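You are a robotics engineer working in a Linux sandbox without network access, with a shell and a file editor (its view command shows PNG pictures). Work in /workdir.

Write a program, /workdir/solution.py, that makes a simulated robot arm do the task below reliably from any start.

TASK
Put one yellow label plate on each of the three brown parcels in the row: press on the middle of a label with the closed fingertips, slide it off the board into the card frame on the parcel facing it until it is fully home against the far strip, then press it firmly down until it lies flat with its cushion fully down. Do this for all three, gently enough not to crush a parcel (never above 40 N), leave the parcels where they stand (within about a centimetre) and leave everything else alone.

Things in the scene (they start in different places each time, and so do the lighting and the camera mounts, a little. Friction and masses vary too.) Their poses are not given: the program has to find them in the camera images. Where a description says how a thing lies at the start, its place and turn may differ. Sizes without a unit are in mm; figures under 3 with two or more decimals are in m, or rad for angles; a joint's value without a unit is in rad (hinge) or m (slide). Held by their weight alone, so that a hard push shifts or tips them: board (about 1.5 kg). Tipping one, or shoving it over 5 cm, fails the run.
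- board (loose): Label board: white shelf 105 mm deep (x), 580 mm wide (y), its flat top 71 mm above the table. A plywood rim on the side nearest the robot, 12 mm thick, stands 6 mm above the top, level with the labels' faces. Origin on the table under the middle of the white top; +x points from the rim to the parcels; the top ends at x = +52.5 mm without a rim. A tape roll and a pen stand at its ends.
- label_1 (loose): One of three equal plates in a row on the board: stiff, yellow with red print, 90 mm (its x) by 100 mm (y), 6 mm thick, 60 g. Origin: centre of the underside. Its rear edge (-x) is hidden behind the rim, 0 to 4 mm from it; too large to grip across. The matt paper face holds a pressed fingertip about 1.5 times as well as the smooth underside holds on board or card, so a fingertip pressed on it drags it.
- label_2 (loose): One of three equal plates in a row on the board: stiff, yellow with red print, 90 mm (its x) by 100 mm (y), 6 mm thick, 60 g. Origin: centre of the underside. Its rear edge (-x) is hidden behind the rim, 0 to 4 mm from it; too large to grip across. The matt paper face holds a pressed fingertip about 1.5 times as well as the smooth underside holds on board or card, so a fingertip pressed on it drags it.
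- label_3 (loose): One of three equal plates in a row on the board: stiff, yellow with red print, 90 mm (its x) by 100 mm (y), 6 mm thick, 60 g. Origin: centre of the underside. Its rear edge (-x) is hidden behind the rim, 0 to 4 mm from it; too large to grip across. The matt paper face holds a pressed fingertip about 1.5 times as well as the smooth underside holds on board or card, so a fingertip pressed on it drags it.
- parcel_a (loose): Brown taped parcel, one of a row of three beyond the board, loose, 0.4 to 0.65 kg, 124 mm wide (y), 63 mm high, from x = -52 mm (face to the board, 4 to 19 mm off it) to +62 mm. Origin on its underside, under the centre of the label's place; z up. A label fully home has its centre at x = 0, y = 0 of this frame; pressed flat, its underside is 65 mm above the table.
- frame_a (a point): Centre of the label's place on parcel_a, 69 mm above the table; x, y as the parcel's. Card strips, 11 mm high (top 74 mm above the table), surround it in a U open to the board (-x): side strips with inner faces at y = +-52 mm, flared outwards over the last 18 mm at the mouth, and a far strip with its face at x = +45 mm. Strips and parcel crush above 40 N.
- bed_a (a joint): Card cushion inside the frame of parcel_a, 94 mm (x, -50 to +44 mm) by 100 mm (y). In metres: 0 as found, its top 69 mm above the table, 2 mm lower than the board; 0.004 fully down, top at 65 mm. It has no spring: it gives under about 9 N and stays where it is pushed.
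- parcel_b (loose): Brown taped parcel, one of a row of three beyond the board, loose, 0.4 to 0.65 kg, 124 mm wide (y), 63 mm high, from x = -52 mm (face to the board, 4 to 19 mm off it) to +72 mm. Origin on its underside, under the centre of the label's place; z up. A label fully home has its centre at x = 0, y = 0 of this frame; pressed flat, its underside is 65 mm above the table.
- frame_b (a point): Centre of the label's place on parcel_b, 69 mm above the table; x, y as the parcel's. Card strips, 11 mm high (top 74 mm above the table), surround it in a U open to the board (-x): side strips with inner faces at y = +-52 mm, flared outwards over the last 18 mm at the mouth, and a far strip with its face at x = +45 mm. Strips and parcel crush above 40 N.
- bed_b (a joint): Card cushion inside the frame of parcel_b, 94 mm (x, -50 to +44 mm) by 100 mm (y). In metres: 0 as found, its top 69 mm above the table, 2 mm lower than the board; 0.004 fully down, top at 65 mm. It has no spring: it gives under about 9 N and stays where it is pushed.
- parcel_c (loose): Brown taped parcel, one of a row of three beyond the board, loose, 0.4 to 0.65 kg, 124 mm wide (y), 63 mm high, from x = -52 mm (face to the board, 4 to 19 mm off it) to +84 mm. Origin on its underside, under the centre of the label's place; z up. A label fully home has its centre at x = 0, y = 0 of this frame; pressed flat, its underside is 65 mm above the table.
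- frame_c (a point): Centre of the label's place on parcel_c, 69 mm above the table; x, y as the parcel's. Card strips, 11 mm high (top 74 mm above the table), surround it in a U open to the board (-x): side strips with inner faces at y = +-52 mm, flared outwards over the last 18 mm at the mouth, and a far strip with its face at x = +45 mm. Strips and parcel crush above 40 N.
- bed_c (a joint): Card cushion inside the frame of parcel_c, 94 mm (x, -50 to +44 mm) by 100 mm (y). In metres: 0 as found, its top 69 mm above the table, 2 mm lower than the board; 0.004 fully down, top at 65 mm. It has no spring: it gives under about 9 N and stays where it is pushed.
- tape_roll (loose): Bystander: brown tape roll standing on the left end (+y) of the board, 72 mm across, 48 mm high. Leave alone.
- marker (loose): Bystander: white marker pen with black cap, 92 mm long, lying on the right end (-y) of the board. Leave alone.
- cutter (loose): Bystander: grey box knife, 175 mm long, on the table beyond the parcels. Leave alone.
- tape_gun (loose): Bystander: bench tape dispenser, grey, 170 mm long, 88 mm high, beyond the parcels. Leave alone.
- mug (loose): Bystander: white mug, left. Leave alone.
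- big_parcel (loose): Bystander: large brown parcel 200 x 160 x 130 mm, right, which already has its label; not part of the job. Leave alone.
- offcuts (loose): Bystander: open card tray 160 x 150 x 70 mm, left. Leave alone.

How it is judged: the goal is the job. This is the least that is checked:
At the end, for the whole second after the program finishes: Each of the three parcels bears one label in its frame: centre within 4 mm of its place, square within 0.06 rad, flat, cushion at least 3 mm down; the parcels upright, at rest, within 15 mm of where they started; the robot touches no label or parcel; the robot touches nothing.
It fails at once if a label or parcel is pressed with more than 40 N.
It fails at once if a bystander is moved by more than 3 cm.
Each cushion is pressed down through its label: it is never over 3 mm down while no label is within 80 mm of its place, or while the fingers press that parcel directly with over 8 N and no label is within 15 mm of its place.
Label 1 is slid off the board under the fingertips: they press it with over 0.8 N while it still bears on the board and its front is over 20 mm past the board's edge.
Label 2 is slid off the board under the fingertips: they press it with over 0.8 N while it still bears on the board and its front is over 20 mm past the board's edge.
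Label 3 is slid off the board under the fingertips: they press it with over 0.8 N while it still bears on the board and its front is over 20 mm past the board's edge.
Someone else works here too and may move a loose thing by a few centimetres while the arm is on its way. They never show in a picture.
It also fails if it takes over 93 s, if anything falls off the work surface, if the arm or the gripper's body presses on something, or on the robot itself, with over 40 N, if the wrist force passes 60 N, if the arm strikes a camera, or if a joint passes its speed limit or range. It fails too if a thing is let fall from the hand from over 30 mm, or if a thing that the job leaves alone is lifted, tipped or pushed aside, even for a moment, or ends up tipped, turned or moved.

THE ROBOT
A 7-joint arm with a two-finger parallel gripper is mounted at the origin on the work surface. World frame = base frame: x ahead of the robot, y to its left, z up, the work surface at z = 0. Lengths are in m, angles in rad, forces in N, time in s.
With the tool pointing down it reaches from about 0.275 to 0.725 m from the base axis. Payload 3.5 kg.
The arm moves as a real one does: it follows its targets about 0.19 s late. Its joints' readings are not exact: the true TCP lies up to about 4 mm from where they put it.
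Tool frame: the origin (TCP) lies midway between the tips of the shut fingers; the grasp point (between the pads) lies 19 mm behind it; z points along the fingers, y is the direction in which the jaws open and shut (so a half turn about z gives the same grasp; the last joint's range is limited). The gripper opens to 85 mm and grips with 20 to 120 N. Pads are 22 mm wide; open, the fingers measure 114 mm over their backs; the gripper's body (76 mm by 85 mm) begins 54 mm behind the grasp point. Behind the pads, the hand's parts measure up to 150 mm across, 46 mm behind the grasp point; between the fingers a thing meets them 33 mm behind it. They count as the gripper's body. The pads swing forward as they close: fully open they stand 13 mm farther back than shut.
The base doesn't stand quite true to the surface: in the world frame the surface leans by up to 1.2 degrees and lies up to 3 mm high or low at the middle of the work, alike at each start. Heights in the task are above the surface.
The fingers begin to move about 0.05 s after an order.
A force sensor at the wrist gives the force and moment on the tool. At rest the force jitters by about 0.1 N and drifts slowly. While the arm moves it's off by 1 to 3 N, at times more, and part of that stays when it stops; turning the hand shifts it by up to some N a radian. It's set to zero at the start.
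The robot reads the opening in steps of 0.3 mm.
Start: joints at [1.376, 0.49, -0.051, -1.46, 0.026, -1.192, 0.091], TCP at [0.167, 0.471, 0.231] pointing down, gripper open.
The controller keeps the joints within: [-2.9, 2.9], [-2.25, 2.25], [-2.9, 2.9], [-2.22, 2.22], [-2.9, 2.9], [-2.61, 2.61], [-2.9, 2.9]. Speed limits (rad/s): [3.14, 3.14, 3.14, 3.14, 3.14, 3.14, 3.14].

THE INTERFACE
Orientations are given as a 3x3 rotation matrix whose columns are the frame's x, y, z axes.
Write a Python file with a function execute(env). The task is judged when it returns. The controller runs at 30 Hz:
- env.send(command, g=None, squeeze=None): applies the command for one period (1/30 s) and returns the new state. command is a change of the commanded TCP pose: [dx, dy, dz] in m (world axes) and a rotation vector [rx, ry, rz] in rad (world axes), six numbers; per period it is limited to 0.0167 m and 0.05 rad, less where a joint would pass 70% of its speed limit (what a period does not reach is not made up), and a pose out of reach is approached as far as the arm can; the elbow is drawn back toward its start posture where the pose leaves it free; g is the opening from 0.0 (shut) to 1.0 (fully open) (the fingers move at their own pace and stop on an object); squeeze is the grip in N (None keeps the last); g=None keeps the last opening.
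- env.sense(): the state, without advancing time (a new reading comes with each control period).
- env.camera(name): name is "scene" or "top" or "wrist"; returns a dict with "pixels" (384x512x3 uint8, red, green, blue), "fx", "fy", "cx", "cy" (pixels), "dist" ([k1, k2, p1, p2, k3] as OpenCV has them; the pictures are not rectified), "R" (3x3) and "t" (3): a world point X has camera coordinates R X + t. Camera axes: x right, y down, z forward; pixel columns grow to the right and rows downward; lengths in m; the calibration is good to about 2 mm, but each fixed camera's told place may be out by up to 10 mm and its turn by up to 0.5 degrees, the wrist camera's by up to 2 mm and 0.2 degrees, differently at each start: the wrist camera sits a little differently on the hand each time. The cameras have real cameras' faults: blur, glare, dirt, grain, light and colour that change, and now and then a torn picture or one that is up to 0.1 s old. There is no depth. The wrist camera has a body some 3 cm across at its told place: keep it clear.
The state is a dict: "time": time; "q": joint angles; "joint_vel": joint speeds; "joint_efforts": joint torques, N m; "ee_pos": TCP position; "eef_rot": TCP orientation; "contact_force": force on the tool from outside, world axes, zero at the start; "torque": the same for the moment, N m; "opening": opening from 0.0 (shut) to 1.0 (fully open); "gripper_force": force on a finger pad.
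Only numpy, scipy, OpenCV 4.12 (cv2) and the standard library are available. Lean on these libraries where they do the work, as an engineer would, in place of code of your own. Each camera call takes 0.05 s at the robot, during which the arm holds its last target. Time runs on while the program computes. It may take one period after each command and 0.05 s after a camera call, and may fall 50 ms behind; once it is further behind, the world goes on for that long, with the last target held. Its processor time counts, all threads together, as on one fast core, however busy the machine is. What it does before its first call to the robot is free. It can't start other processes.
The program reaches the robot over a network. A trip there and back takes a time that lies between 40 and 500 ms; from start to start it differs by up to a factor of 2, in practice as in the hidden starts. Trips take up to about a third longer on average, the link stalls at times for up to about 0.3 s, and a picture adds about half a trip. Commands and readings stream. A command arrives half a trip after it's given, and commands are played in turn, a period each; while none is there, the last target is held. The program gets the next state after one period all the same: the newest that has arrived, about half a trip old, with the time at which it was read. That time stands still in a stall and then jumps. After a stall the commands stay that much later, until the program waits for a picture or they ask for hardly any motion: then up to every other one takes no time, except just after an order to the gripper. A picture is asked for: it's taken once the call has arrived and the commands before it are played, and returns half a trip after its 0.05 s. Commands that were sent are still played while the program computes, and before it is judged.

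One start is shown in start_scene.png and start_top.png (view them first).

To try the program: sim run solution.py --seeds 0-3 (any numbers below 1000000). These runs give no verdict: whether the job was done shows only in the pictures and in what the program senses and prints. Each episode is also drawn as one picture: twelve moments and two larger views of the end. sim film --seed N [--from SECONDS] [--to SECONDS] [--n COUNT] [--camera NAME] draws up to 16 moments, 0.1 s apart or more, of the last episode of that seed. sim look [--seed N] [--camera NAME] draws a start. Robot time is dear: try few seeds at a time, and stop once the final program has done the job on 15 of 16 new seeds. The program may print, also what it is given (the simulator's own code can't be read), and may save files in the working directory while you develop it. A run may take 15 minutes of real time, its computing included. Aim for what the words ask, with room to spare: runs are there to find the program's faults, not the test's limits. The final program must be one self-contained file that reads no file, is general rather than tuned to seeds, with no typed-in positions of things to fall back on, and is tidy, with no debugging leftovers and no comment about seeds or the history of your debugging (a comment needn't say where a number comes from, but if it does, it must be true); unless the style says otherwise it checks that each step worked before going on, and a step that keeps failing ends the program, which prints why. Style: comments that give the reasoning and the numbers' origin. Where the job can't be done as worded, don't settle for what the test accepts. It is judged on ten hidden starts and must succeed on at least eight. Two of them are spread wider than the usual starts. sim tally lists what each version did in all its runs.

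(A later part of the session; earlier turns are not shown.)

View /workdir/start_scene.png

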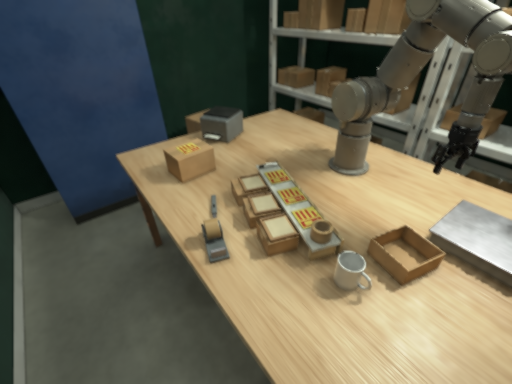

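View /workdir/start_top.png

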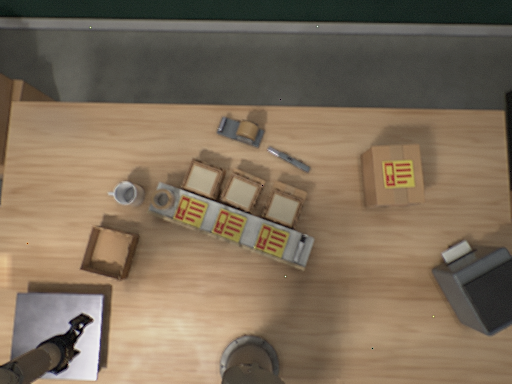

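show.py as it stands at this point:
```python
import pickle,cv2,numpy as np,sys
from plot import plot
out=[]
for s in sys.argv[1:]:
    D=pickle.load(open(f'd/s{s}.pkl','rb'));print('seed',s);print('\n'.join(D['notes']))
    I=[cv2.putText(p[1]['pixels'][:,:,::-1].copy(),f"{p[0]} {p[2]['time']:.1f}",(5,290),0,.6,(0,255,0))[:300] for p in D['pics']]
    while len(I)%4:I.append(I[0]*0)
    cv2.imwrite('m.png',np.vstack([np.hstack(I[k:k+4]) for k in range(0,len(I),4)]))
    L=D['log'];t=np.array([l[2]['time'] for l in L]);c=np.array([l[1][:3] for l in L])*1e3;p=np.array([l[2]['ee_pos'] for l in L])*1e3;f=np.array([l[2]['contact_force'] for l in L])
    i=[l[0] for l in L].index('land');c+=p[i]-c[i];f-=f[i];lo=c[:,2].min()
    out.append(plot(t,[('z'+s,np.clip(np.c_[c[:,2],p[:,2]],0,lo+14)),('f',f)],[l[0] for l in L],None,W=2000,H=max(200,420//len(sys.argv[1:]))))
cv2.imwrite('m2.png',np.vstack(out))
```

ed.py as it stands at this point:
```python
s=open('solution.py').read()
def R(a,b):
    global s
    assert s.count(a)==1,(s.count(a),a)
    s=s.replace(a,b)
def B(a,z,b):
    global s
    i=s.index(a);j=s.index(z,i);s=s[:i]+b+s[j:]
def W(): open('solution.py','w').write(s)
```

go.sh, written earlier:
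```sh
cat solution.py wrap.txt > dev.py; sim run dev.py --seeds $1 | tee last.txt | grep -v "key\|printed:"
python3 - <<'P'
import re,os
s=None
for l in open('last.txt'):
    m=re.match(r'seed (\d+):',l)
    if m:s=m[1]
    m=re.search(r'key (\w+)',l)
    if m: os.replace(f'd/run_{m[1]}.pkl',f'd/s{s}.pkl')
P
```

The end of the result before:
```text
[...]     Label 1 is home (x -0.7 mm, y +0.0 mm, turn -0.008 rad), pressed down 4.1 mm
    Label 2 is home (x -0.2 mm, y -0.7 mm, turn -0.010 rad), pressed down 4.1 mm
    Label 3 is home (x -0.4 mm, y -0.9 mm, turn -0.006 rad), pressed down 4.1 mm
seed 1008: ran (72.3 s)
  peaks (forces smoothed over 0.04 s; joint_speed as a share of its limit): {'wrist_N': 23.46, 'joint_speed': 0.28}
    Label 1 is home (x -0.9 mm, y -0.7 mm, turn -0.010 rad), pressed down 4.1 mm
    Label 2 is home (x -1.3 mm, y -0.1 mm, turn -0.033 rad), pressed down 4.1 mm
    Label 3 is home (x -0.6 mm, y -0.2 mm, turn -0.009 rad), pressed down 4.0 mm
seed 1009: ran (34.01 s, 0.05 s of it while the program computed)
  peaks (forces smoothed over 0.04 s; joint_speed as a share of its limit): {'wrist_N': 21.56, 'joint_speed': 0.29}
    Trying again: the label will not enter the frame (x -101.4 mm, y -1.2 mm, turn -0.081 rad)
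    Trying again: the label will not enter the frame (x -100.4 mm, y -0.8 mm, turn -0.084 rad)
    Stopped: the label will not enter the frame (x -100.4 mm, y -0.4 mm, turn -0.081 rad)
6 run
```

```bash
cd /workdir; cp solution.py v6.py; sed -i 's/_STOP=91.5/_STOP=49/' wrap.txt; bash go.sh 1008,1009 | grep "^seed\|Label\|Trying"; cp wrap0.txt wrap.txt; python3 show.py 1008 1009 | cut -c1-190
```

View /workdir/m.png

```text
seed 1008: stopped at 49.89 s: the program stopped with an error, or used up its computing time (49.89 s)
    Label 1 is home (x -0.9 mm, y -0.7 mm, turn -0.010 rad), pressed down 4.1 mm
seed 1009: ran (34.53 s)
    Trying again: the label will not enter the frame (x -101.7 mm, y -1.4 mm, turn -0.082 rad)
    Trying again: the label will not enter the frame (x -100.4 mm, y -1.0 mm, turn -0.084 rad)
seed 1008 drawn, picture: /workdir/pics/film_33_1008.png
seed 1009 drawn, picture: /workdir/pics/film_33_1009.png
seed 1008
  4.3 survey     x -134.0 mm, y -5.8 mm, turn -0.004 rad dz 9.7 F [ 651.8   95.4   69.  -165.1] tip [ 13.2   6.5 142.5   2.4] sl 0 rear -115.2 dly 0.45 sc [0.97, 0.98]
 10.3 land       x -119.1 mm, y +8.5 mm, turn +0.014 rad dz 8.0 F [ 636.1   81.5   70.5 -181.7] tip [-5.9 -0.   0.1 -0.1] sl [-17. -13.] rear -100.9 dly 0.42 sc [0.98, 0.98, 0.98]
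 12.0 drag       x -100.4 mm, y +0.6 mm, turn +0.003 rad dz 7.9 F [ 635.9   81.5   70.5 -183.5] tip [-4.3 -0.2  0.1 -1. ] sl [-17. -13.] rear -83.1 dly 0.43 sc [0.98]
 13.5 drag       x -88.4 mm, y -0.5 mm, turn -0.003 rad dz 7.8 F [ 636.    81.5   70.5 -181.3] tip [-4.4 -0.2  0.1 -0.3] sl [-15. -14.] rear -71.2 dly 0.43 sc [0.98]
 15.0 drag       x -73.2 mm, y -0.0 mm, turn -0.002 rad dz 7.7 F [ 636.1   81.5   70.5 -181.9] tip [-4.4 -0.1  0.1 -0.6] sl [-13. -15.] rear -55.9 dly 0.43 sc [0.98]
 21.4 drag       x -6.7 mm, y -0.5 mm, turn -0.005 rad dz 4.6 F [ 636.1   81.5   70.5 -181.9] tip [10.3  1.   0.1  4.9] sl [-12. -15.] rear 10.5 dly 0.43 sc [0.99]
 22.9 drag       x -0.9 mm, y -0.7 mm, turn -0.008 rad dz 4.4 F [ 636.1   81.5   70.5 -181.9] tip [12.4  1.3  0.1 12.4] sl [-12. -15.] rear 16.2 dly 0.43 sc [0.99]
 23.9 drag       x -0.9 mm, y -0.7 mm, turn -0.009 rad dz 4.4 F [ 636.1   81.5   70.5 -181.9] tip [15.3  1.3  0.1 21. ] sl [-12. -15.] rear 16.1 dly 0.43 sc [0.99]
 27.1 press      x -0.9 mm, y -0.7 mm, turn -0.010 rad dz 0.8 F [ 636.1   81.5   70.5 -181.9] tip [15.2  1.2 14.5 22.6] sl [-12. -15.] rear 16.1 dly 0.43 sc [0.99]
 32.7 land       x -122.0 mm, y -6.8 mm, turn -0.010 rad dz 8.0 F [ 614.6  -58.3   72.8 -179.3] tip [-5.8  0.3 -0.   0.5] sl [-13. -14.] rear -100.8 dly 0.43 sc [0.97, 0.98, 0.98]
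 34.5 drag       x -102.7 mm, y -2.2 mm, turn -0.034 rad dz 7.7 F [ 614.7  -58.6   72.8 -184.4] tip [-2.7  0.8 -0.  36.4] sl [-12. -12.] rear -82.9 dly 0.43 sc [0.98]
 36.1 drag       x -88.8 mm, y +0.3 mm, turn -0.031 rad dz 7.6 F [ 614.6  -58.4   72.8 -179.8] tip [-2.2  0.9 -0.  60.4] sl [-12. -12.] rear -68.7 dly 0.43 sc [0.98]
 37.6 drag       x -73.4 mm, y +1.5 mm, turn -0.027 rad dz 7.4 F [ 614.8  -58.5   72.8 -179.8] tip [-2.3  0.9 -0.  58.1] sl [-12. -12.] rear -53.0 dly 0.43 sc [0.98]
 44.4 drag       x -4.1 mm, y +0.0 mm, turn -0.035 rad dz 4.4 F [ 614.8  -58.5   72.8 -179.8] tip [11.4  2.7 -0.  95. ] sl [-12. -12.] rear 16.0 dly 0.43 sc [0.99]
 45.6 drag       x -1.3 mm, y +0.1 mm, turn -0.038 rad dz 4.3 F [ 614.8  -58.5   72.8 -179.8] tip [ 14.    2.8  -0.  131.3] sl [-12. -12.] rear 18.6 dly 0.43 sc [0.99]
 46.6 drag       x -1.3 mm, y +0.2 mm, turn -0.038 rad dz 4.3 F [ 614.8  -58.5   72.8 -179.8] tip [ 17.    2.9  -0.  168.6] sl [-12. -12.] rear 18.6 dly 0.43 sc [0.99]
 49.0 press      x -1.3 mm, y +0.2 mm, turn -0.038 rad dz 4.3 F [ 614.8  -58.5   72.8 -179.8] tip [ 17.4   2.8  -3.9 169.8] sl [-12. -12.] rear 18.6 dly 0.43 sc []
seed 1009
  3.7 survey     x -124.9 mm, y +5.4 mm, turn -0.014 rad dz 9.6 F [568.8  13.2  69.  108. ] tip [  4.3  -5.  142.5  12.9] sl 0 rear -106.6 dly 0.31 sc [0.98, 0.98]
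  8.6 land       x -118.9 mm, y -8.1 mm, turn -0.022 rad dz 8.0 F [563.2  26.8  71.6 115.9] tip [-9.3 -0.1  1.2 -0.1] sl [ -2. -21.] rear -101.3 dly 0.33 sc [0.98, 0.98, 0.98]
 10.2 drag       x -102.4 mm, y -1.8 mm, turn -0.079 rad dz 7.6 F [563.5  26.7  71.6 114.2] tip [-7.   0.5  1.2 80. ] sl [ -2. -21.] rear -87.6 dly 0.33 sc [0.98]
 11.3 drag       x -101.9 mm, y -1.6 mm, turn -0.080 rad dz 7.6 F [563.5  26.8  71.6 115.3] tip [ -5.5   1.5   1.2 156.6] sl [ -4. -21.] rear -87.1 dly 0.33 sc [0.98]
 12.3 drag       x -101.7 mm, y -1.4 mm, turn -0.082 rad dz 7.6 F [563.4  27.   71.6 115.2] tip [ -4.7   3.2   1.2 238.2] sl [ -4. -22.] rear -87.0 dly 0.34 sc [0.98]
 15.1 survey     x -101.8 mm, y -1.4 mm, turn -0.083 rad dz 7.0 F [563.4  27.   71.6 115.2] tip [  0.1   0.  140.6   1.2] sl [ -4. -22.] rear -87.3 dly 0.34 sc [0.98, 0.98]
 19.0 land       x -99.9 mm, y -1.4 mm, turn -0.082 rad dz 7.7 F [563.5  26.6  71.6 115. ] tip [-5.7  0.1  1.2 -0.2] sl [ -4. -22.] rear -85.2 dly 0.34 sc [0.98, 0.98]
 20.1 drag       x -99.9 mm, y -1.6 mm, turn -0.084 rad dz 7.5 F [563.6  26.7  71.6 114.9] tip [-3.6  0.4  1.2 80.5] sl [ -5. -22.] rear -85.2 dly 0.34 sc [0.98]
 21.2 drag       x -100.3 mm, y -1.0 mm, turn -0.083 rad dz 7.6 F [563.5  26.8  71.6 115.3] tip [ -3.8   1.6   1.2 162.3] sl [ -6. -22.] rear -85.7 dly 0.34 sc [0.98]
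 22.2 drag       x -100.4 mm, y -1.0 mm, turn -0.084 rad dz 7.6 F [563.4  27.   71.6 115.7] tip [ -4.3   2.5   1.2 244.4] sl [ -5. -22.] rear -85.9 dly 0.34 sc [0.98]
 25.0 survey     x -101.5 mm, y -0.9 mm, turn -0.081 rad dz 6.8 F [563.4  27.   71.6 115.7] tip [  1.2  -0.  140.8  -2.9] sl [ -5. -22.] rear -86.8 dly 0.34 sc [0.98, 0.98]
 28.8 land       x -99.5 mm, y -1.0 mm, turn -0.077 rad dz 7.6 F [563.6  26.6  71.6 112.5] tip [-6.1  0.2  1.2 -0.6] sl [ -5. -22.] rear -84.7 dly 0.34 sc [0.98, 0.98]
 29.9 drag       x -99.6 mm, y -1.1 mm, turn -0.081 rad dz 7.5 F [563.6  26.7  71.6 114.2] tip [-4.1  0.4  1.2 75.5] sl [ -6. -22.] rear -84.8 dly 0.34 sc [0.97]
 30.9 drag       x -100.1 mm, y -0.6 mm, turn -0.082 rad dz 7.6 F [563.5  26.9  71.6 114.5] tip [ -4.5   1.2   1.2 157.2] sl [ -6. -22.] rear -85.5 dly 0.34 sc [0.98]
 32.0 drag       x -100.3 mm, y -0.5 mm, turn -0.080 rad dz 7.6 F [563.4  27.   71.6 115.5] tip [ -5.    1.8   1.2 235.3] sl [ -6. -22.] rear -85.6 dly 0.34 sc [0.98]
```

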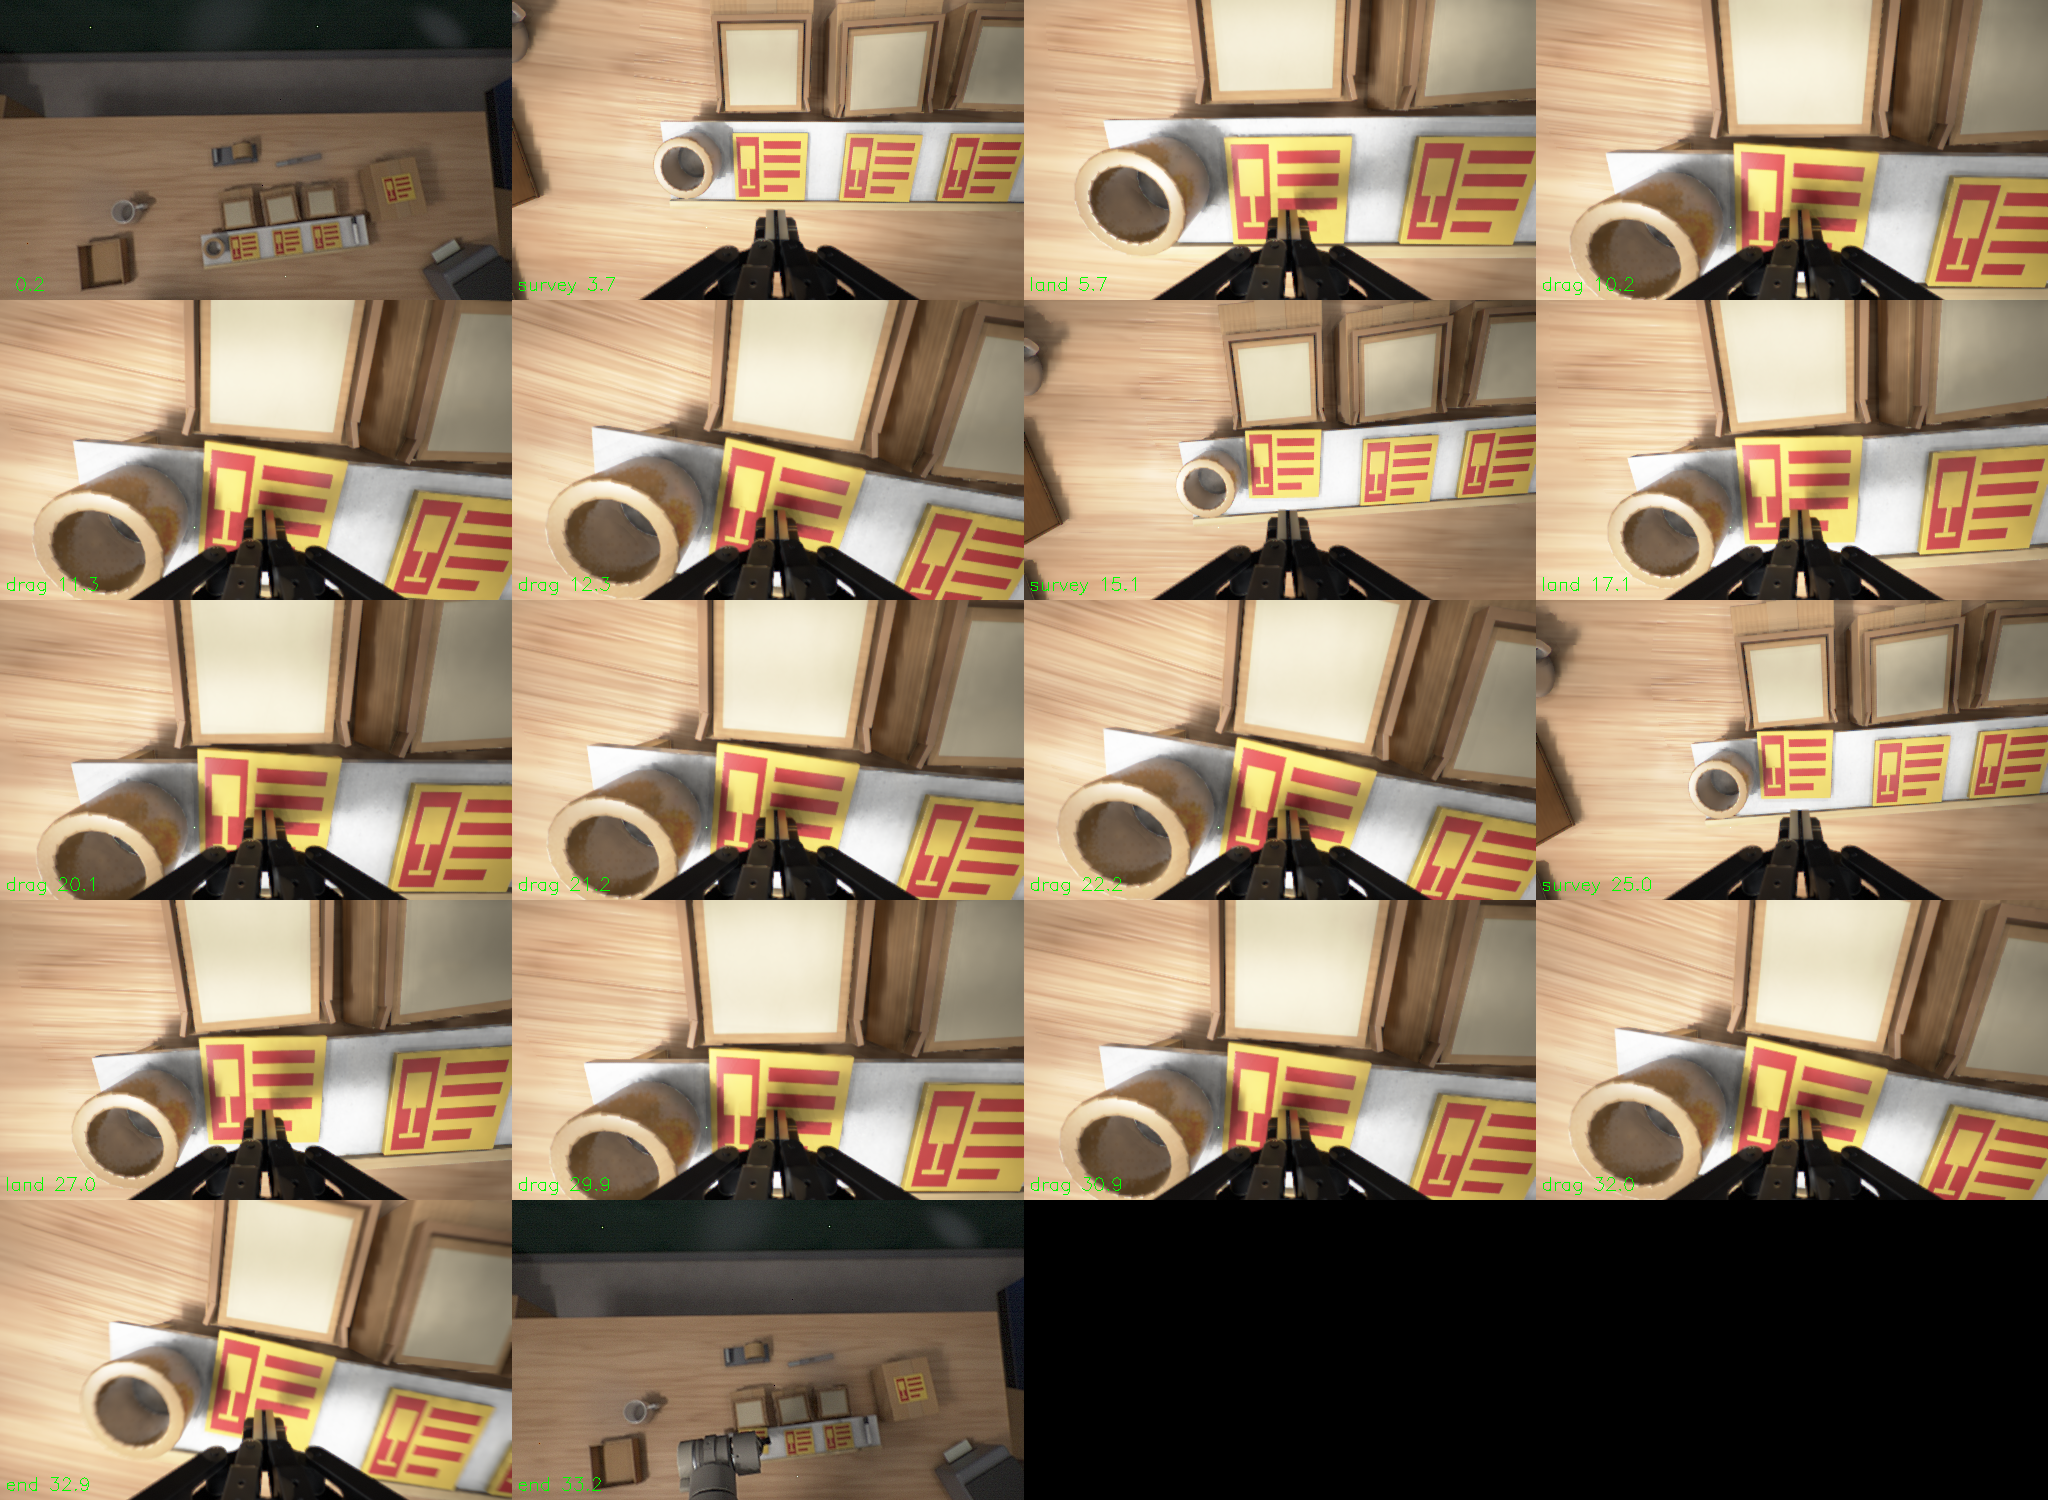

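```bash
cd /workdir; python3 - <<'E'
from ed import *
R("GLIDE_SPEED = 5 * MM\n","""GLIDE_SPEED = 5 * MM

# Steering, measured on a label on the board.  It turns only while it slides, and it turns away
# from the side on which the pads bear: a lean of 0.012 makes about 1 rad per metre.
TURN_RATE = 2.0             # rad per metre that it can be asked to follow
LEAN_PER_TURN_RATE = 0.012
MOST_LEAN = 0.018
""")
B("    def move(self, goal, slope","        length = np.linalg",'''    def tilt_to(self, slope):
        """The small rotation that sets the resting hand square to a plane (dz/dx, dz/dy)."""
        return np.cross(np.asarray(self.state["eef_rot"])[:, 2], np.r_[slope, -1])

    def move(self, goal, tilt=0.0):
        """A straight minimum-jerk move, whose peak speed stays within a period's limits."""
        start, d = self.goal, goal - self.goal
''')
R("def step(self, goal, rotation=0.0)","def step(self, goal, tilt=0.0)");R("d[3]]) + rotation]","d[3]]) + tilt]")
R("def step(self, force, motion=0.0):","def step(self, force, motion, tilt=0.0):")
R("motion, z=change))","motion, z=change), tilt)")
B("        # The seen height may be","        known =",'''        # Labels are touched up to 3 mm higher than they are seen, by the camera's errors.  The
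        # first touch shows how much it is this time, and later glides can start lower.
''')
R("(0.0, 4.5 * MM)","(1 * MM, 3.5 * MM)")
B("        # Only their leading edge","        self.tip.glide_down",'''        arm.move(shifted(self.label, -back, z=error + margin), arm.tilt_to(surface.slope()))
''')
B("    def drag(self","            while True:",'''    def aim(self, x, y):
        """The label's pose with its front at x, y in the frame, as square as it can be by then."""
        way = np.hypot(*(self.front[:2] - (x, y)))
        yaw = self.offset[3] - np.clip(self.offset[3], -TURN_RATE * way, TURN_RATE * way)
        return shifted(shifted(self.frame, x, y, yaw=yaw), -LABEL_HALF)

    def steering_tilt(self, target, toe_up):
        """The hand's tilt that leans the pads so as to turn the label square on its way."""
        dx, dy = (target - self.label)[:2]
        way = np.hypot(dx, dy)
        if way < 8 * MM:
            return np.zeros(3)
        # Short strokes are asked for only part of the turn, so that the steering settles.
        lean = np.clip(LEAN_PER_TURN_RATE * self.offset[3] / max(way, 24 * MM),
                       -MOST_LEAN, MOST_LEAN)
        extra = (lean * np.array([dy, -dx]) + toe_up * np.array([dx, dy])) / way
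        return self.arm.tilt_to(self.surface.slope() + extra)

    def drag(self, *stops, y=0.0, toe_up=0.0):
        """Drag the label's front through stops on the frame's x, then see where it really is."""
        arm, tip = self.arm, self.tip
        speed, acceleration, slip = GLIDE_SPEED, 80 * MM, 0.0
        tilts = [self.steering_tilt(self.aim(stops[-1], y), toe_up) / 10] * 10  # over 1/3 s
        for x in stops:
            target, beyond = self.aim(x, y), abs(stops[-1] - x)
''')
R("left = max(np.hypot(*d[:2]), 0.1 * abs(d[3]))  # 0.01 rad counts as 1 mm","left = np.hypot(*d[:2])")
R("else BOARD_FORCE, motion)","else BOARD_FORCE, motion,\n                         tilts.pop() if tilts else 0.0)")
B("        def lined_up","        raise StepFailed(f\"the label will not enter",'''        def lined_up(play, skew):
            return abs(self.front[1]) < play and abs(self.front[3]) < skew

        for attempt in range(4):
            if attempt:  # back off, for room to turn in
                self.drag(MOUTH - 14 * MM)
            # Sideways onto the axis, short of the mouth, where the play is about 7 mm.
            self.drag(MOUTH - 4 * MM)
            if not lined_up(5 * MM, 0.09):
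                continue
            self.drag(THROAT - 9 * MM)
            if not lined_up(3.5 * MM, 0.06):
                continue
            # What is left of the sideways error is taken out before the throat.
            self.drag(THROAT - 4 * MM, THROAT + 6 * MM)
            if lined_up(3 * MM, 0.065) and self.front[0] > THROAT + 2.5 * MM:
                return
''')
B("        places = [(self.offset[0] + 30","            x = self.offset[0]",'''        # The first 30 mm are for getting square.  The pads' leading edge is kept 0.15 mm up
        # (0.007 of 22 mm), which makes them chatter and slip less.
        stops = [self.front[0] + 30 * MM] if self.front[0] < 0 else []
        self.drag(*stops, LABEL_HALF + 1.5 * MM, toe_up=0.007)
        for _ in range(4):
            before = self.offset[0]
            self.drag(LABEL_HALF + max(before + 3 * MM, 1.5 * MM), y=self.front[1])
''')
R("> 22 * MM:","> 24 * MM:")
W()
E
awk 'length>100{print FNR}' solution.py; bash go.sh 1008,1009,0; python3 show.py 1008 1009 0 | cut -c1-150
```

View /workdir/m2.png

```text
seed 1008: ran (71.97 s, 0.05 s of it while the program computed)
  peaks (forces smoothed over 0.04 s; joint_speed as a share of its limit): {'wrist_N': 24.42, 'joint_speed': 0.28}
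    Label 1 is home (x -0.7 mm, y -0.6 mm, turn -0.013 rad), pressed down 4.0 mm
    Label 2 is home (x -0.6 mm, y -0.2 mm, turn -0.015 rad), pressed down 4.0 mm
    Label 3 is home (x -0.8 mm, y -0.5 mm, turn -0.009 rad), pressed down 4.0 mm
seed 1009: ran (64.57 s, 0.07 s of it while the program computed)
  peaks (forces smoothed over 0.04 s; joint_speed as a share of its limit): {'wrist_N': 24.55, 'joint_speed': 0.29}
    Label 1 is home (x -0.2 mm, y -0.7 mm, turn -0.013 rad), pressed down 4.3 mm
    Label 2 is home (x -0.6 mm, y -1.8 mm, turn -0.010 rad), pressed down 4.2 mm
    Label 3 is home (x -0.5 mm, y -0.9 mm, turn -0.009 rad), pressed down 4.1 mm
seed 0: ran (76.11 s, 0.07 s of it while the program computed)
  peaks (forces smoothed over 0.04 s; joint_speed as a share of its limit): {'wrist_N': 38.64, 'joint_speed': 0.27}
    Label 1 is home (x -0.8 mm, y +0.1 mm, turn -0.005 rad), pressed down 4.2 mm
    Trying again: the force rose to 31 N, too near the 40 N that crush
    Label 2 is home (x -0.6 mm, y +0.1 mm, turn -0.009 rad), pressed down 4.2 mm
    Label 3 is home (x -1.3 mm, y -1.3 mm, turn +0.006 rad), pressed down 4.1 mm
seed 0 drawn, picture: /workdir/pics/film_36_0.png
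seed 1008 drawn, picture: /workdir/pics/film_36_1008.png
seed 1009 drawn, picture: /workdir/pics/film_36_1009.png
3 run
seed 1008
  4.3 survey     x -134.0 mm, y -5.8 mm, turn -0.004 rad dz 9.7 F [ 651.8   95.4   69.  -165.1] tip [ 13.2   6.5 142.5   2.4] sl 0 rear -115.2 dly 0.4
 10.2 land       x -119.1 mm, y +8.5 mm, turn +0.014 rad dz 8.0 F [ 636.1   81.5   70.5 -181.7] tip [-2.9 -0.   0.  -0.1] sl [-17. -13.] rear -100.9 d
 12.0 drag       x -100.5 mm, y +0.5 mm, turn +0.002 rad dz 7.9 F [ 636.    81.5   70.5 -184.6] tip [-1.4 -0.2  0.   0.7] sl [-17. -13.] rear -83.1 dl
 13.5 drag       x -88.2 mm, y -0.2 mm, turn -0.003 rad dz 7.8 F [ 636.1   81.4   70.5 -181.6] tip [-1.4 -0.2  0.   1.1] sl [-15. -14.] rear -70.9 dly
 15.0 drag       x -73.2 mm, y -0.1 mm, turn +0.001 rad dz 7.7 F [ 636.    81.5   70.5 -181.7] tip [-1.4 -0.2  0.   0.4] sl [-13. -15.] rear -55.8 dly
 21.2 drag       x -3.8 mm, y -0.4 mm, turn -0.009 rad dz 4.7 F [ 636.    81.5   70.5 -181.7] tip [9.4 0.7 0.  9.4] sl [-12. -15.] rear 13.1 dly 0.43 
 22.4 drag       x -0.7 mm, y -0.5 mm, turn -0.012 rad dz 4.6 F [ 636.    81.5   70.5 -181.7] tip [11.3  0.7  0.  21. ] sl [-12. -15.] rear 16.1 dly 0
 23.4 drag       x -0.6 mm, y -0.4 mm, turn -0.013 rad dz 4.6 F [ 636.    81.5   70.5 -181.7] tip [14.3  0.4  0.  27.8] sl [-12. -15.] rear 16.1 dly 0
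 26.9 press      x -0.7 mm, y -0.6 mm, turn -0.013 rad dz 0.8 F [ 636.    81.5   70.5 -181.7] tip [14.4  0.1 14.8 28.4] sl [-12. -15.] rear 16.1 dly 0
 31.8 land       x -122.0 mm, y -6.8 mm, turn -0.008 rad dz 8.0 F [ 614.5  -58.4   72.7 -181.1] tip [-5.9  0.4  0.   0.9] sl [-14. -14.] rear -100.9 d
 33.6 drag       x -101.1 mm, y -1.3 mm, turn -0.001 rad dz 7.7 F [ 614.7  -58.5   72.7 -183.3] tip [-4.1  0.2  0.   0.4] sl [-13. -12.] rear -80.1 dl
 35.1 drag       x -88.1 mm, y +0.4 mm, turn -0.005 rad dz 7.6 F [ 614.5  -58.5   72.7 -179.1] tip [-4.1  0.2  0.   1.4] sl [-13. -12.] rear -67.3 dly
 36.6 drag       x -74.1 mm, y +0.3 mm, turn +0.003 rad dz 7.5 F [ 614.9  -58.6   72.7 -180. ] tip [-3.7  0.2  0.  -0.3] sl [-12. -12.] rear -53.2 dly
 43.2 drag       x -1.7 mm, y -0.1 mm, turn -0.013 rad dz 4.4 F [ 614.9  -58.6   72.7 -180. ] tip [ 6.3  1.3  0.  15.2] sl [-12. -12.] rear 19.6 dly 0
 44.2 drag       x -0.5 mm, y -0.1 mm, turn -0.016 rad dz 4.4 F [ 614.9  -58.6   72.7 -180. ] tip [ 8.2  1.2  0.  23. ] sl [-12. -12.] rear 20.6 dly 0
 45.2 drag       x -0.5 mm, y -0.1 mm, turn -0.018 rad dz 4.4 F [ 614.9  -58.6   72.7 -180. ] tip [11.   1.   0.  30.8] sl [-12. -12.] rear 20.5 dly 0
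 48.7 press      x -0.6 mm, y -0.2 mm, turn -0.015 rad dz 0.6 F [ 614.9  -58.6   72.7 -180. ] tip [11.2  0.9 14.9 28.9] sl [-12. -12.] rear 20.5 dly 0
 53.6 land       x -118.2 mm, y +13.5 mm, turn -0.067 rad dz 8.0 F [ 586.5 -207.4   74.7 -128.1] tip [-6.  -0.1 -0.  -0.3] sl [-12. -12.] rear -100.8 
 55.3 drag       x -101.3 mm, y +2.9 mm, turn -0.022 rad dz 8.0 F [ 586.5 -207.5   74.7 -127.8] tip [-3.9 -0.4 -0.  -8. ] sl [-12. -12.] rear -85.4 dl
 56.8 drag       x -88.6 mm, y -0.3 mm, turn -0.005 rad dz 7.9 F [ 586.4 -207.5   74.7 -126.4] tip [-3.6 -0.3 -0.  -4.7] sl [-12. -12.] rear -73.5 dly
 58.4 drag       x -73.1 mm, y -0.2 mm, turn +0.001 rad dz 7.7 F [ 586.6 -207.6   74.7 -125.1] tip [-4.1 -0.2 -0.  -5.6] sl [-12. -12.] rear -58.2 dly
 64.5 drag       x -0.8 mm, y -0.3 mm, turn -0.005 rad dz 4.9 F [ 586.6 -207.6   74.7 -125.1] tip [ 4.3 -1.  -0.   1.4] sl [-11. -12.] rear 14.2 dly 0
 65.5 drag       x -0.8 mm, y -0.2 mm, turn -0.007 rad dz 4.9 F [ 586.6 -207.6   74.7 -125.1] tip [ 7.5 -1.1 -0.   7.8] sl [-11. -12.] rear 14.3 dly 0
 69.1 press      x -0.8 mm, y -0.5 mm, turn -0.009 rad dz 0.9 F [ 586.6 -207.6   74.7 -125.1] tip [ 7.3 -1.  14.8 10.4] sl [-11. -12.] rear 14.4 dly 0
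seed 1009
  3.7 survey     x -124.9 mm, y +5.4 mm, turn -0.014 rad dz 9.6 F [568.8  13.2  69.  108. ] tip [  4.3  -5.  142.5  12.9] sl 0 rear -106.6 dly 0.31 sc
  8.6 land       x -118.9 mm, y -8.1 mm, turn -0.022 rad dz 8.0 F [563.2  26.8  71.6 115.9] tip [-6.1 -0.1  1.1 -0.2] sl [ -2. -21.] rear -101.3 dly 0
 10.2 drag       x -101.8 mm, y -1.0 mm, turn -0.028 rad dz 7.6 F [563.6  26.7  71.6 114.3] tip [-4.4  0.1  1.1 28.8] sl [ -3. -21.] rear -84.4 dly 0.
 11.6 drag       x -88.0 mm, y +0.7 mm, turn -0.006 rad dz 7.5 F [563.6  26.8  71.6 116.7] tip [-4.4  0.1  1.1 31.2] sl [ -4. -21.] rear -71.2 dly 0.3
 13.0 drag       x -73.3 mm, y +0.4 mm, turn -0.002 rad dz 7.3 F [563.9  26.8  71.6 117.1] tip [-4.3  0.1  1.1 33.7] sl [ -6. -22.] rear -56.3 dly 0.3
 19.3 drag       x -0.1 mm, y -0.6 mm, turn -0.014 rad dz 4.2 F [563.9  26.8  71.6 117.1] tip [ 2.4 -0.5  1.1 48. ] sl [ -7. -21.] rear 17.5 dly 0.34 
 20.2 drag       x -0.1 mm, y -0.6 mm, turn -0.015 rad dz 4.2 F [563.9  26.8  71.6 117.1] tip [ 5.7 -0.6  1.1 53.9] sl [ -7. -21.] rear 17.5 dly 0.34 
 23.6 press      x -0.2 mm, y -0.7 mm, turn -0.013 rad dz 0.2 F [563.9  26.8  71.6 117.1] tip [ 5.6 -0.5 16.4 52.7] sl [ -7. -21.] rear 17.3 dly 0.34 
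 28.4 land       x -116.9 mm, y +1.1 mm, turn -0.083 rad dz 8.0 F [ 575.5 -126.1   72.7  160.4] tip [-6.9 -0.5  1.7 -1.6] sl [-10. -12.] rear -101.3 d
 29.9 drag       x -101.0 mm, y +3.9 mm, turn -0.053 rad dz 7.8 F [ 575.8 -126.2   72.7  160.3] tip [-5.4 -0.8  1.7  0.3] sl [-10. -12.] rear -86.9 dl
 31.1 drag       x -87.9 mm, y +2.3 mm, turn -0.026 rad dz 7.6 F [ 575.7 -126.2   72.7  162.9] tip [-5.5 -0.8  1.7 -3. ] sl [-10. -12.] rear -75.2 dly
 32.5 drag       x -73.4 mm, y +0.3 mm, turn -0.001 rad dz 7.5 F [ 576.  -126.2   72.7  163.5] tip [-5.6 -0.8  1.7 -3.2] sl [-10. -12.] rear -61.5 dly
 38.7 drag       x -0.8 mm, y -1.6 mm, turn -0.001 rad dz 4.3 F [ 576.  -126.2   72.7  163.5] tip [ 4.9 -1.9  1.7 -0.9] sl [-10. -12.] rear 11.0 dly 0
 39.5 drag       x -0.8 mm, y -1.6 mm, turn -0.003 rad dz 4.2 F [ 576.  -126.2   72.7  163.5] tip [ 8.1 -1.8  1.7  2. ] sl [-10. -12.] rear 11.1 dly 0
 43.0 press      x -0.6 mm, y -1.8 mm, turn -0.010 rad dz 0.3 F [ 576.  -126.2   72.7  163.5] tip [ 7.9 -1.3 16.8  9.2] sl [-10. -12.] rear 11.7 dly 0
 47.4 land       x -121.6 mm, y +0.0 mm, turn +0.009 rad dz 8.0 F [ 596.6 -270.8   74.2   83.1] tip [-5.3 -0.2  1.6 -0.7] sl [-10. -12.] rear -101.3 d
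 49.0 drag       x -101.1 mm, y -0.5 mm, turn -0.001 rad dz 7.7 F [ 596.8 -271.    74.2   81.4] tip [-4.  -0.   1.6  1.7] sl [-10. -12.] rear -81.1 dl
 50.4 drag       x -87.9 mm, y +0.7 mm, turn -0.003 rad dz 7.6 F [ 596.8 -271.1   74.2   84. ] tip [-4.  -0.   1.6  3.4] sl [-10. -12.] rear -67.9 dly
 51.8 drag       x -73.4 mm, y +0.1 mm, turn +0.002 rad dz 7.4 F [ 597.1 -271.1   74.2   82.5] tip [-4.   0.   1.6  2.8] sl [-10. -12.] rear -52.9 dly
 57.8 drag       x -0.6 mm, y -0.7 mm, turn -0.001 rad dz 4.5 F [ 597.1 -271.1   74.2   82.5] tip [1.9 0.3 1.6 3.6] sl [-10. -12.] rear 19.7 dly 0.34 
 58.7 drag       x -0.6 mm, y -0.7 mm, turn -0.002 rad dz 4.5 F [ 597.1 -271.1   74.2   82.5] tip [5.3 0.6 1.6 6.2] sl [-10. -12.] rear 19.7 dly 0.34 
 61.9 press      x -0.5 mm, y -0.9 mm, turn -0.009 rad dz 0.4 F [ 597.1 -271.1   74.2   82.5] tip [ 4.8  0.7 16.2 11.6] sl [-10. -12.] rear 19.5 dly 0
seed 0
  3.9 survey     x -132.0 mm, y -8.1 mm, turn -0.017 rad dz 9.2 F [604.3  51.9  69.  -62.4] tip [ 11.2   8.8 143.   15.4] sl 0 rear -113.8 dly 0.37 sc
  9.4 land       x -120.1 mm, y -5.6 mm, turn -0.041 rad dz 8.0 F [594.3  53.   71.3 -35. ] tip [-4.5 -0.1  0.5 -0.1] sl [ -2. -13.] rear -100.9 dly 0
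 11.2 drag       x -101.2 mm, y -0.6 mm, turn -0.002 rad dz 7.7 F [594.4  52.9  71.3 -37.7] tip [-2.7 -0.2  0.5  2.4] sl [ -3. -13.] rear -84.0 dly 0.
 12.6 drag       x -88.3 mm, y +0.7 mm, turn +0.003 rad dz 7.6 F [594.7  52.9  71.3 -35.5] tip [-2.7 -0.1  0.5 -0.8] sl [ -6. -13.] rear -71.2 dly 0.4
 14.7 drag       x -73.3 mm, y -0.4 mm, turn +0.002 rad dz 7.4 F [595.1  52.9  71.3 -35.9] tip [-0.4 -0.3  0.5 -3. ] sl [ -8. -13.] rear -55.7 dly 0.4
 20.7 drag       x -0.9 mm, y +0.1 mm, turn +0.000 rad dz 4.4 F [595.1  52.9  71.3 -35.9] tip [ 6.5 -0.1  0.5 -2.9] sl [-10. -13.] rear 16.7 dly 0.41 
 21.7 drag       x -0.9 mm, y +0.1 mm, turn +0.000 rad dz 4.3 F [595.1  52.9  71.3 -35.9] tip [ 9.5 -0.1  0.5 -3.1] sl [-10. -13.] rear 16.7 dly 0.40 
 25.3 press      x -0.8 mm, y +0.1 mm, turn -0.005 rad dz 0.4 F [595.1  52.9  71.3 -35.9] tip [ 9.3 -0.  15.5  2. ] sl [-10. -13.] rear 17.0 dly 0.41 
 30.1 land       x -115.1 mm, y +19.8 mm, turn -0.086 rad dz 8.0 F [581.  -96.6  72.7   3.4] tip [-6.8 -0.1  0.8 -0.3] sl [-10. -12.] rear -101.0 dly 
 31.0 drag       x -105.1 mm, y +7.1 mm, turn -0.055 rad dz 8.0 F [581.  -96.6  72.7   3.4] tip [-13.8  10.    0.6 -26.1] sl [-10. -12.] rear -91.4 dl
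 33.6 survey     x -105.2 mm, y +8.8 mm, turn -0.045 rad dz 6.4 F [581.  -96.6  72.7   3.4] tip [  0.3  -1.6 141.6  -9.9] sl [-10. -12.] rear -92.1 dl
 38.2 land       x -102.9 mm, y +8.2 mm, turn -0.044 rad dz 8.0 F [581.  -96.6  72.7   3.4] tip [-5.7 -0.   0.8 -0.1] sl [-10. -12.] rear -89.9 dly 0.
 39.3 drag       x -99.5 mm, y +2.4 mm, turn -0.030 rad dz 8.0 F [581.  -96.7  72.7   2.2] tip [-3.9 -0.   0.8 -1.3] sl [-10. -12.] rear -86.6 dly 0.4
 40.6 drag       x -89.7 mm, y -0.6 mm, turn -0.010 rad dz 7.9 F [581.  -96.7  72.7   4.3] tip [-3.8  0.   0.8 -1.3] sl [-10. -12.] rear -77.6 dly 0.4
 42.2 drag       x -73.4 mm, y -0.0 mm, turn +0.003 rad dz 7.7 F [581.2 -96.7  72.7   4. ] tip [-3.9  0.1  0.8 -3.1] sl [-10. -12.] rear -61.7 dly 0.4
 48.2 drag       x -0.6 mm, y +0.1 mm, turn -0.007 rad dz 4.8 F [581.2 -96.7  72.7   4. ] tip [3.9 0.  0.8 4.6] sl [-10. -12.] rear 11.3 dly 0.40 sc [
 49.2 drag       x -0.5 mm, y +0.1 mm, turn -0.005 rad dz 4.8 F [581.2 -96.7  72.7   4. ] tip [ 6.8 -0.   0.8  7.2] sl [-10. -12.] rear 11.2 dly 0.41 
 52.8 press      x -0.6 mm, y +0.1 mm, turn -0.009 rad dz 0.8 F [581.2 -96.7  72.7   4. ] tip [ 7.   0.2 15.8 11.7] sl [-10. -12.] rear 11.2 dly 0.41 
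 57.4 land       x -122.2 mm, y +6.6 mm, turn +0.003 rad dz 8.0 F [ 579.4 -238.7   74.7  -62.8] tip [-5.5 -0.6  0.7 -1.6] sl [-10. -12.] rear -101.0 d
 59.2 drag       x -100.6 mm, y +2.1 mm, turn +0.005 rad dz 7.8 F [ 579.5 -239.    74.7  -64.1] tip [-3.6 -0.7  0.7 -3.7] sl [-10. -12.] rear -79.3 dl
 60.6 drag       x -88.6 mm, y +0.0 mm, turn -0.001 rad dz 7.7 F [ 579.6 -239.    74.7  -63.3] tip [-3.7 -0.7  0.7 -3.9] sl [-10. -12.] rear -67.3 dly
 62.1 drag       x -73.3 mm, y -0.1 mm, turn -0.001 rad dz 7.6 F [ 579.9 -239.1   74.7  -63.2] tip [-3.8 -0.7  0.7 -2.9] sl [-10. -12.] rear -51.8 dly
 68.8 drag       x -1.0 mm, y -1.4 mm, turn +0.005 rad dz 4.7 F [ 579.9 -239.1   74.7  -63.2] tip [ 4.9 -2.3  0.7 -8.4] sl [-10. -12.] rear 20.6 dly 0
 69.8 drag       x -1.1 mm, y -1.4 mm, turn +0.006 rad dz 4.7 F [ 579.9 -239.1   74.7  -63.2] tip [  8.4  -2.    0.7 -13.8] sl [-10. -12.] rear 20.5 d
 73.2 press      x -1.3 mm, y -1.3 mm, turn +0.006 rad dz 0.7 F [ 579.9 -239.1   74.7  -63.2] tip [  8.1  -2.   15.4 -14.7] sl [-10. -12.] rear 20.3 d
```

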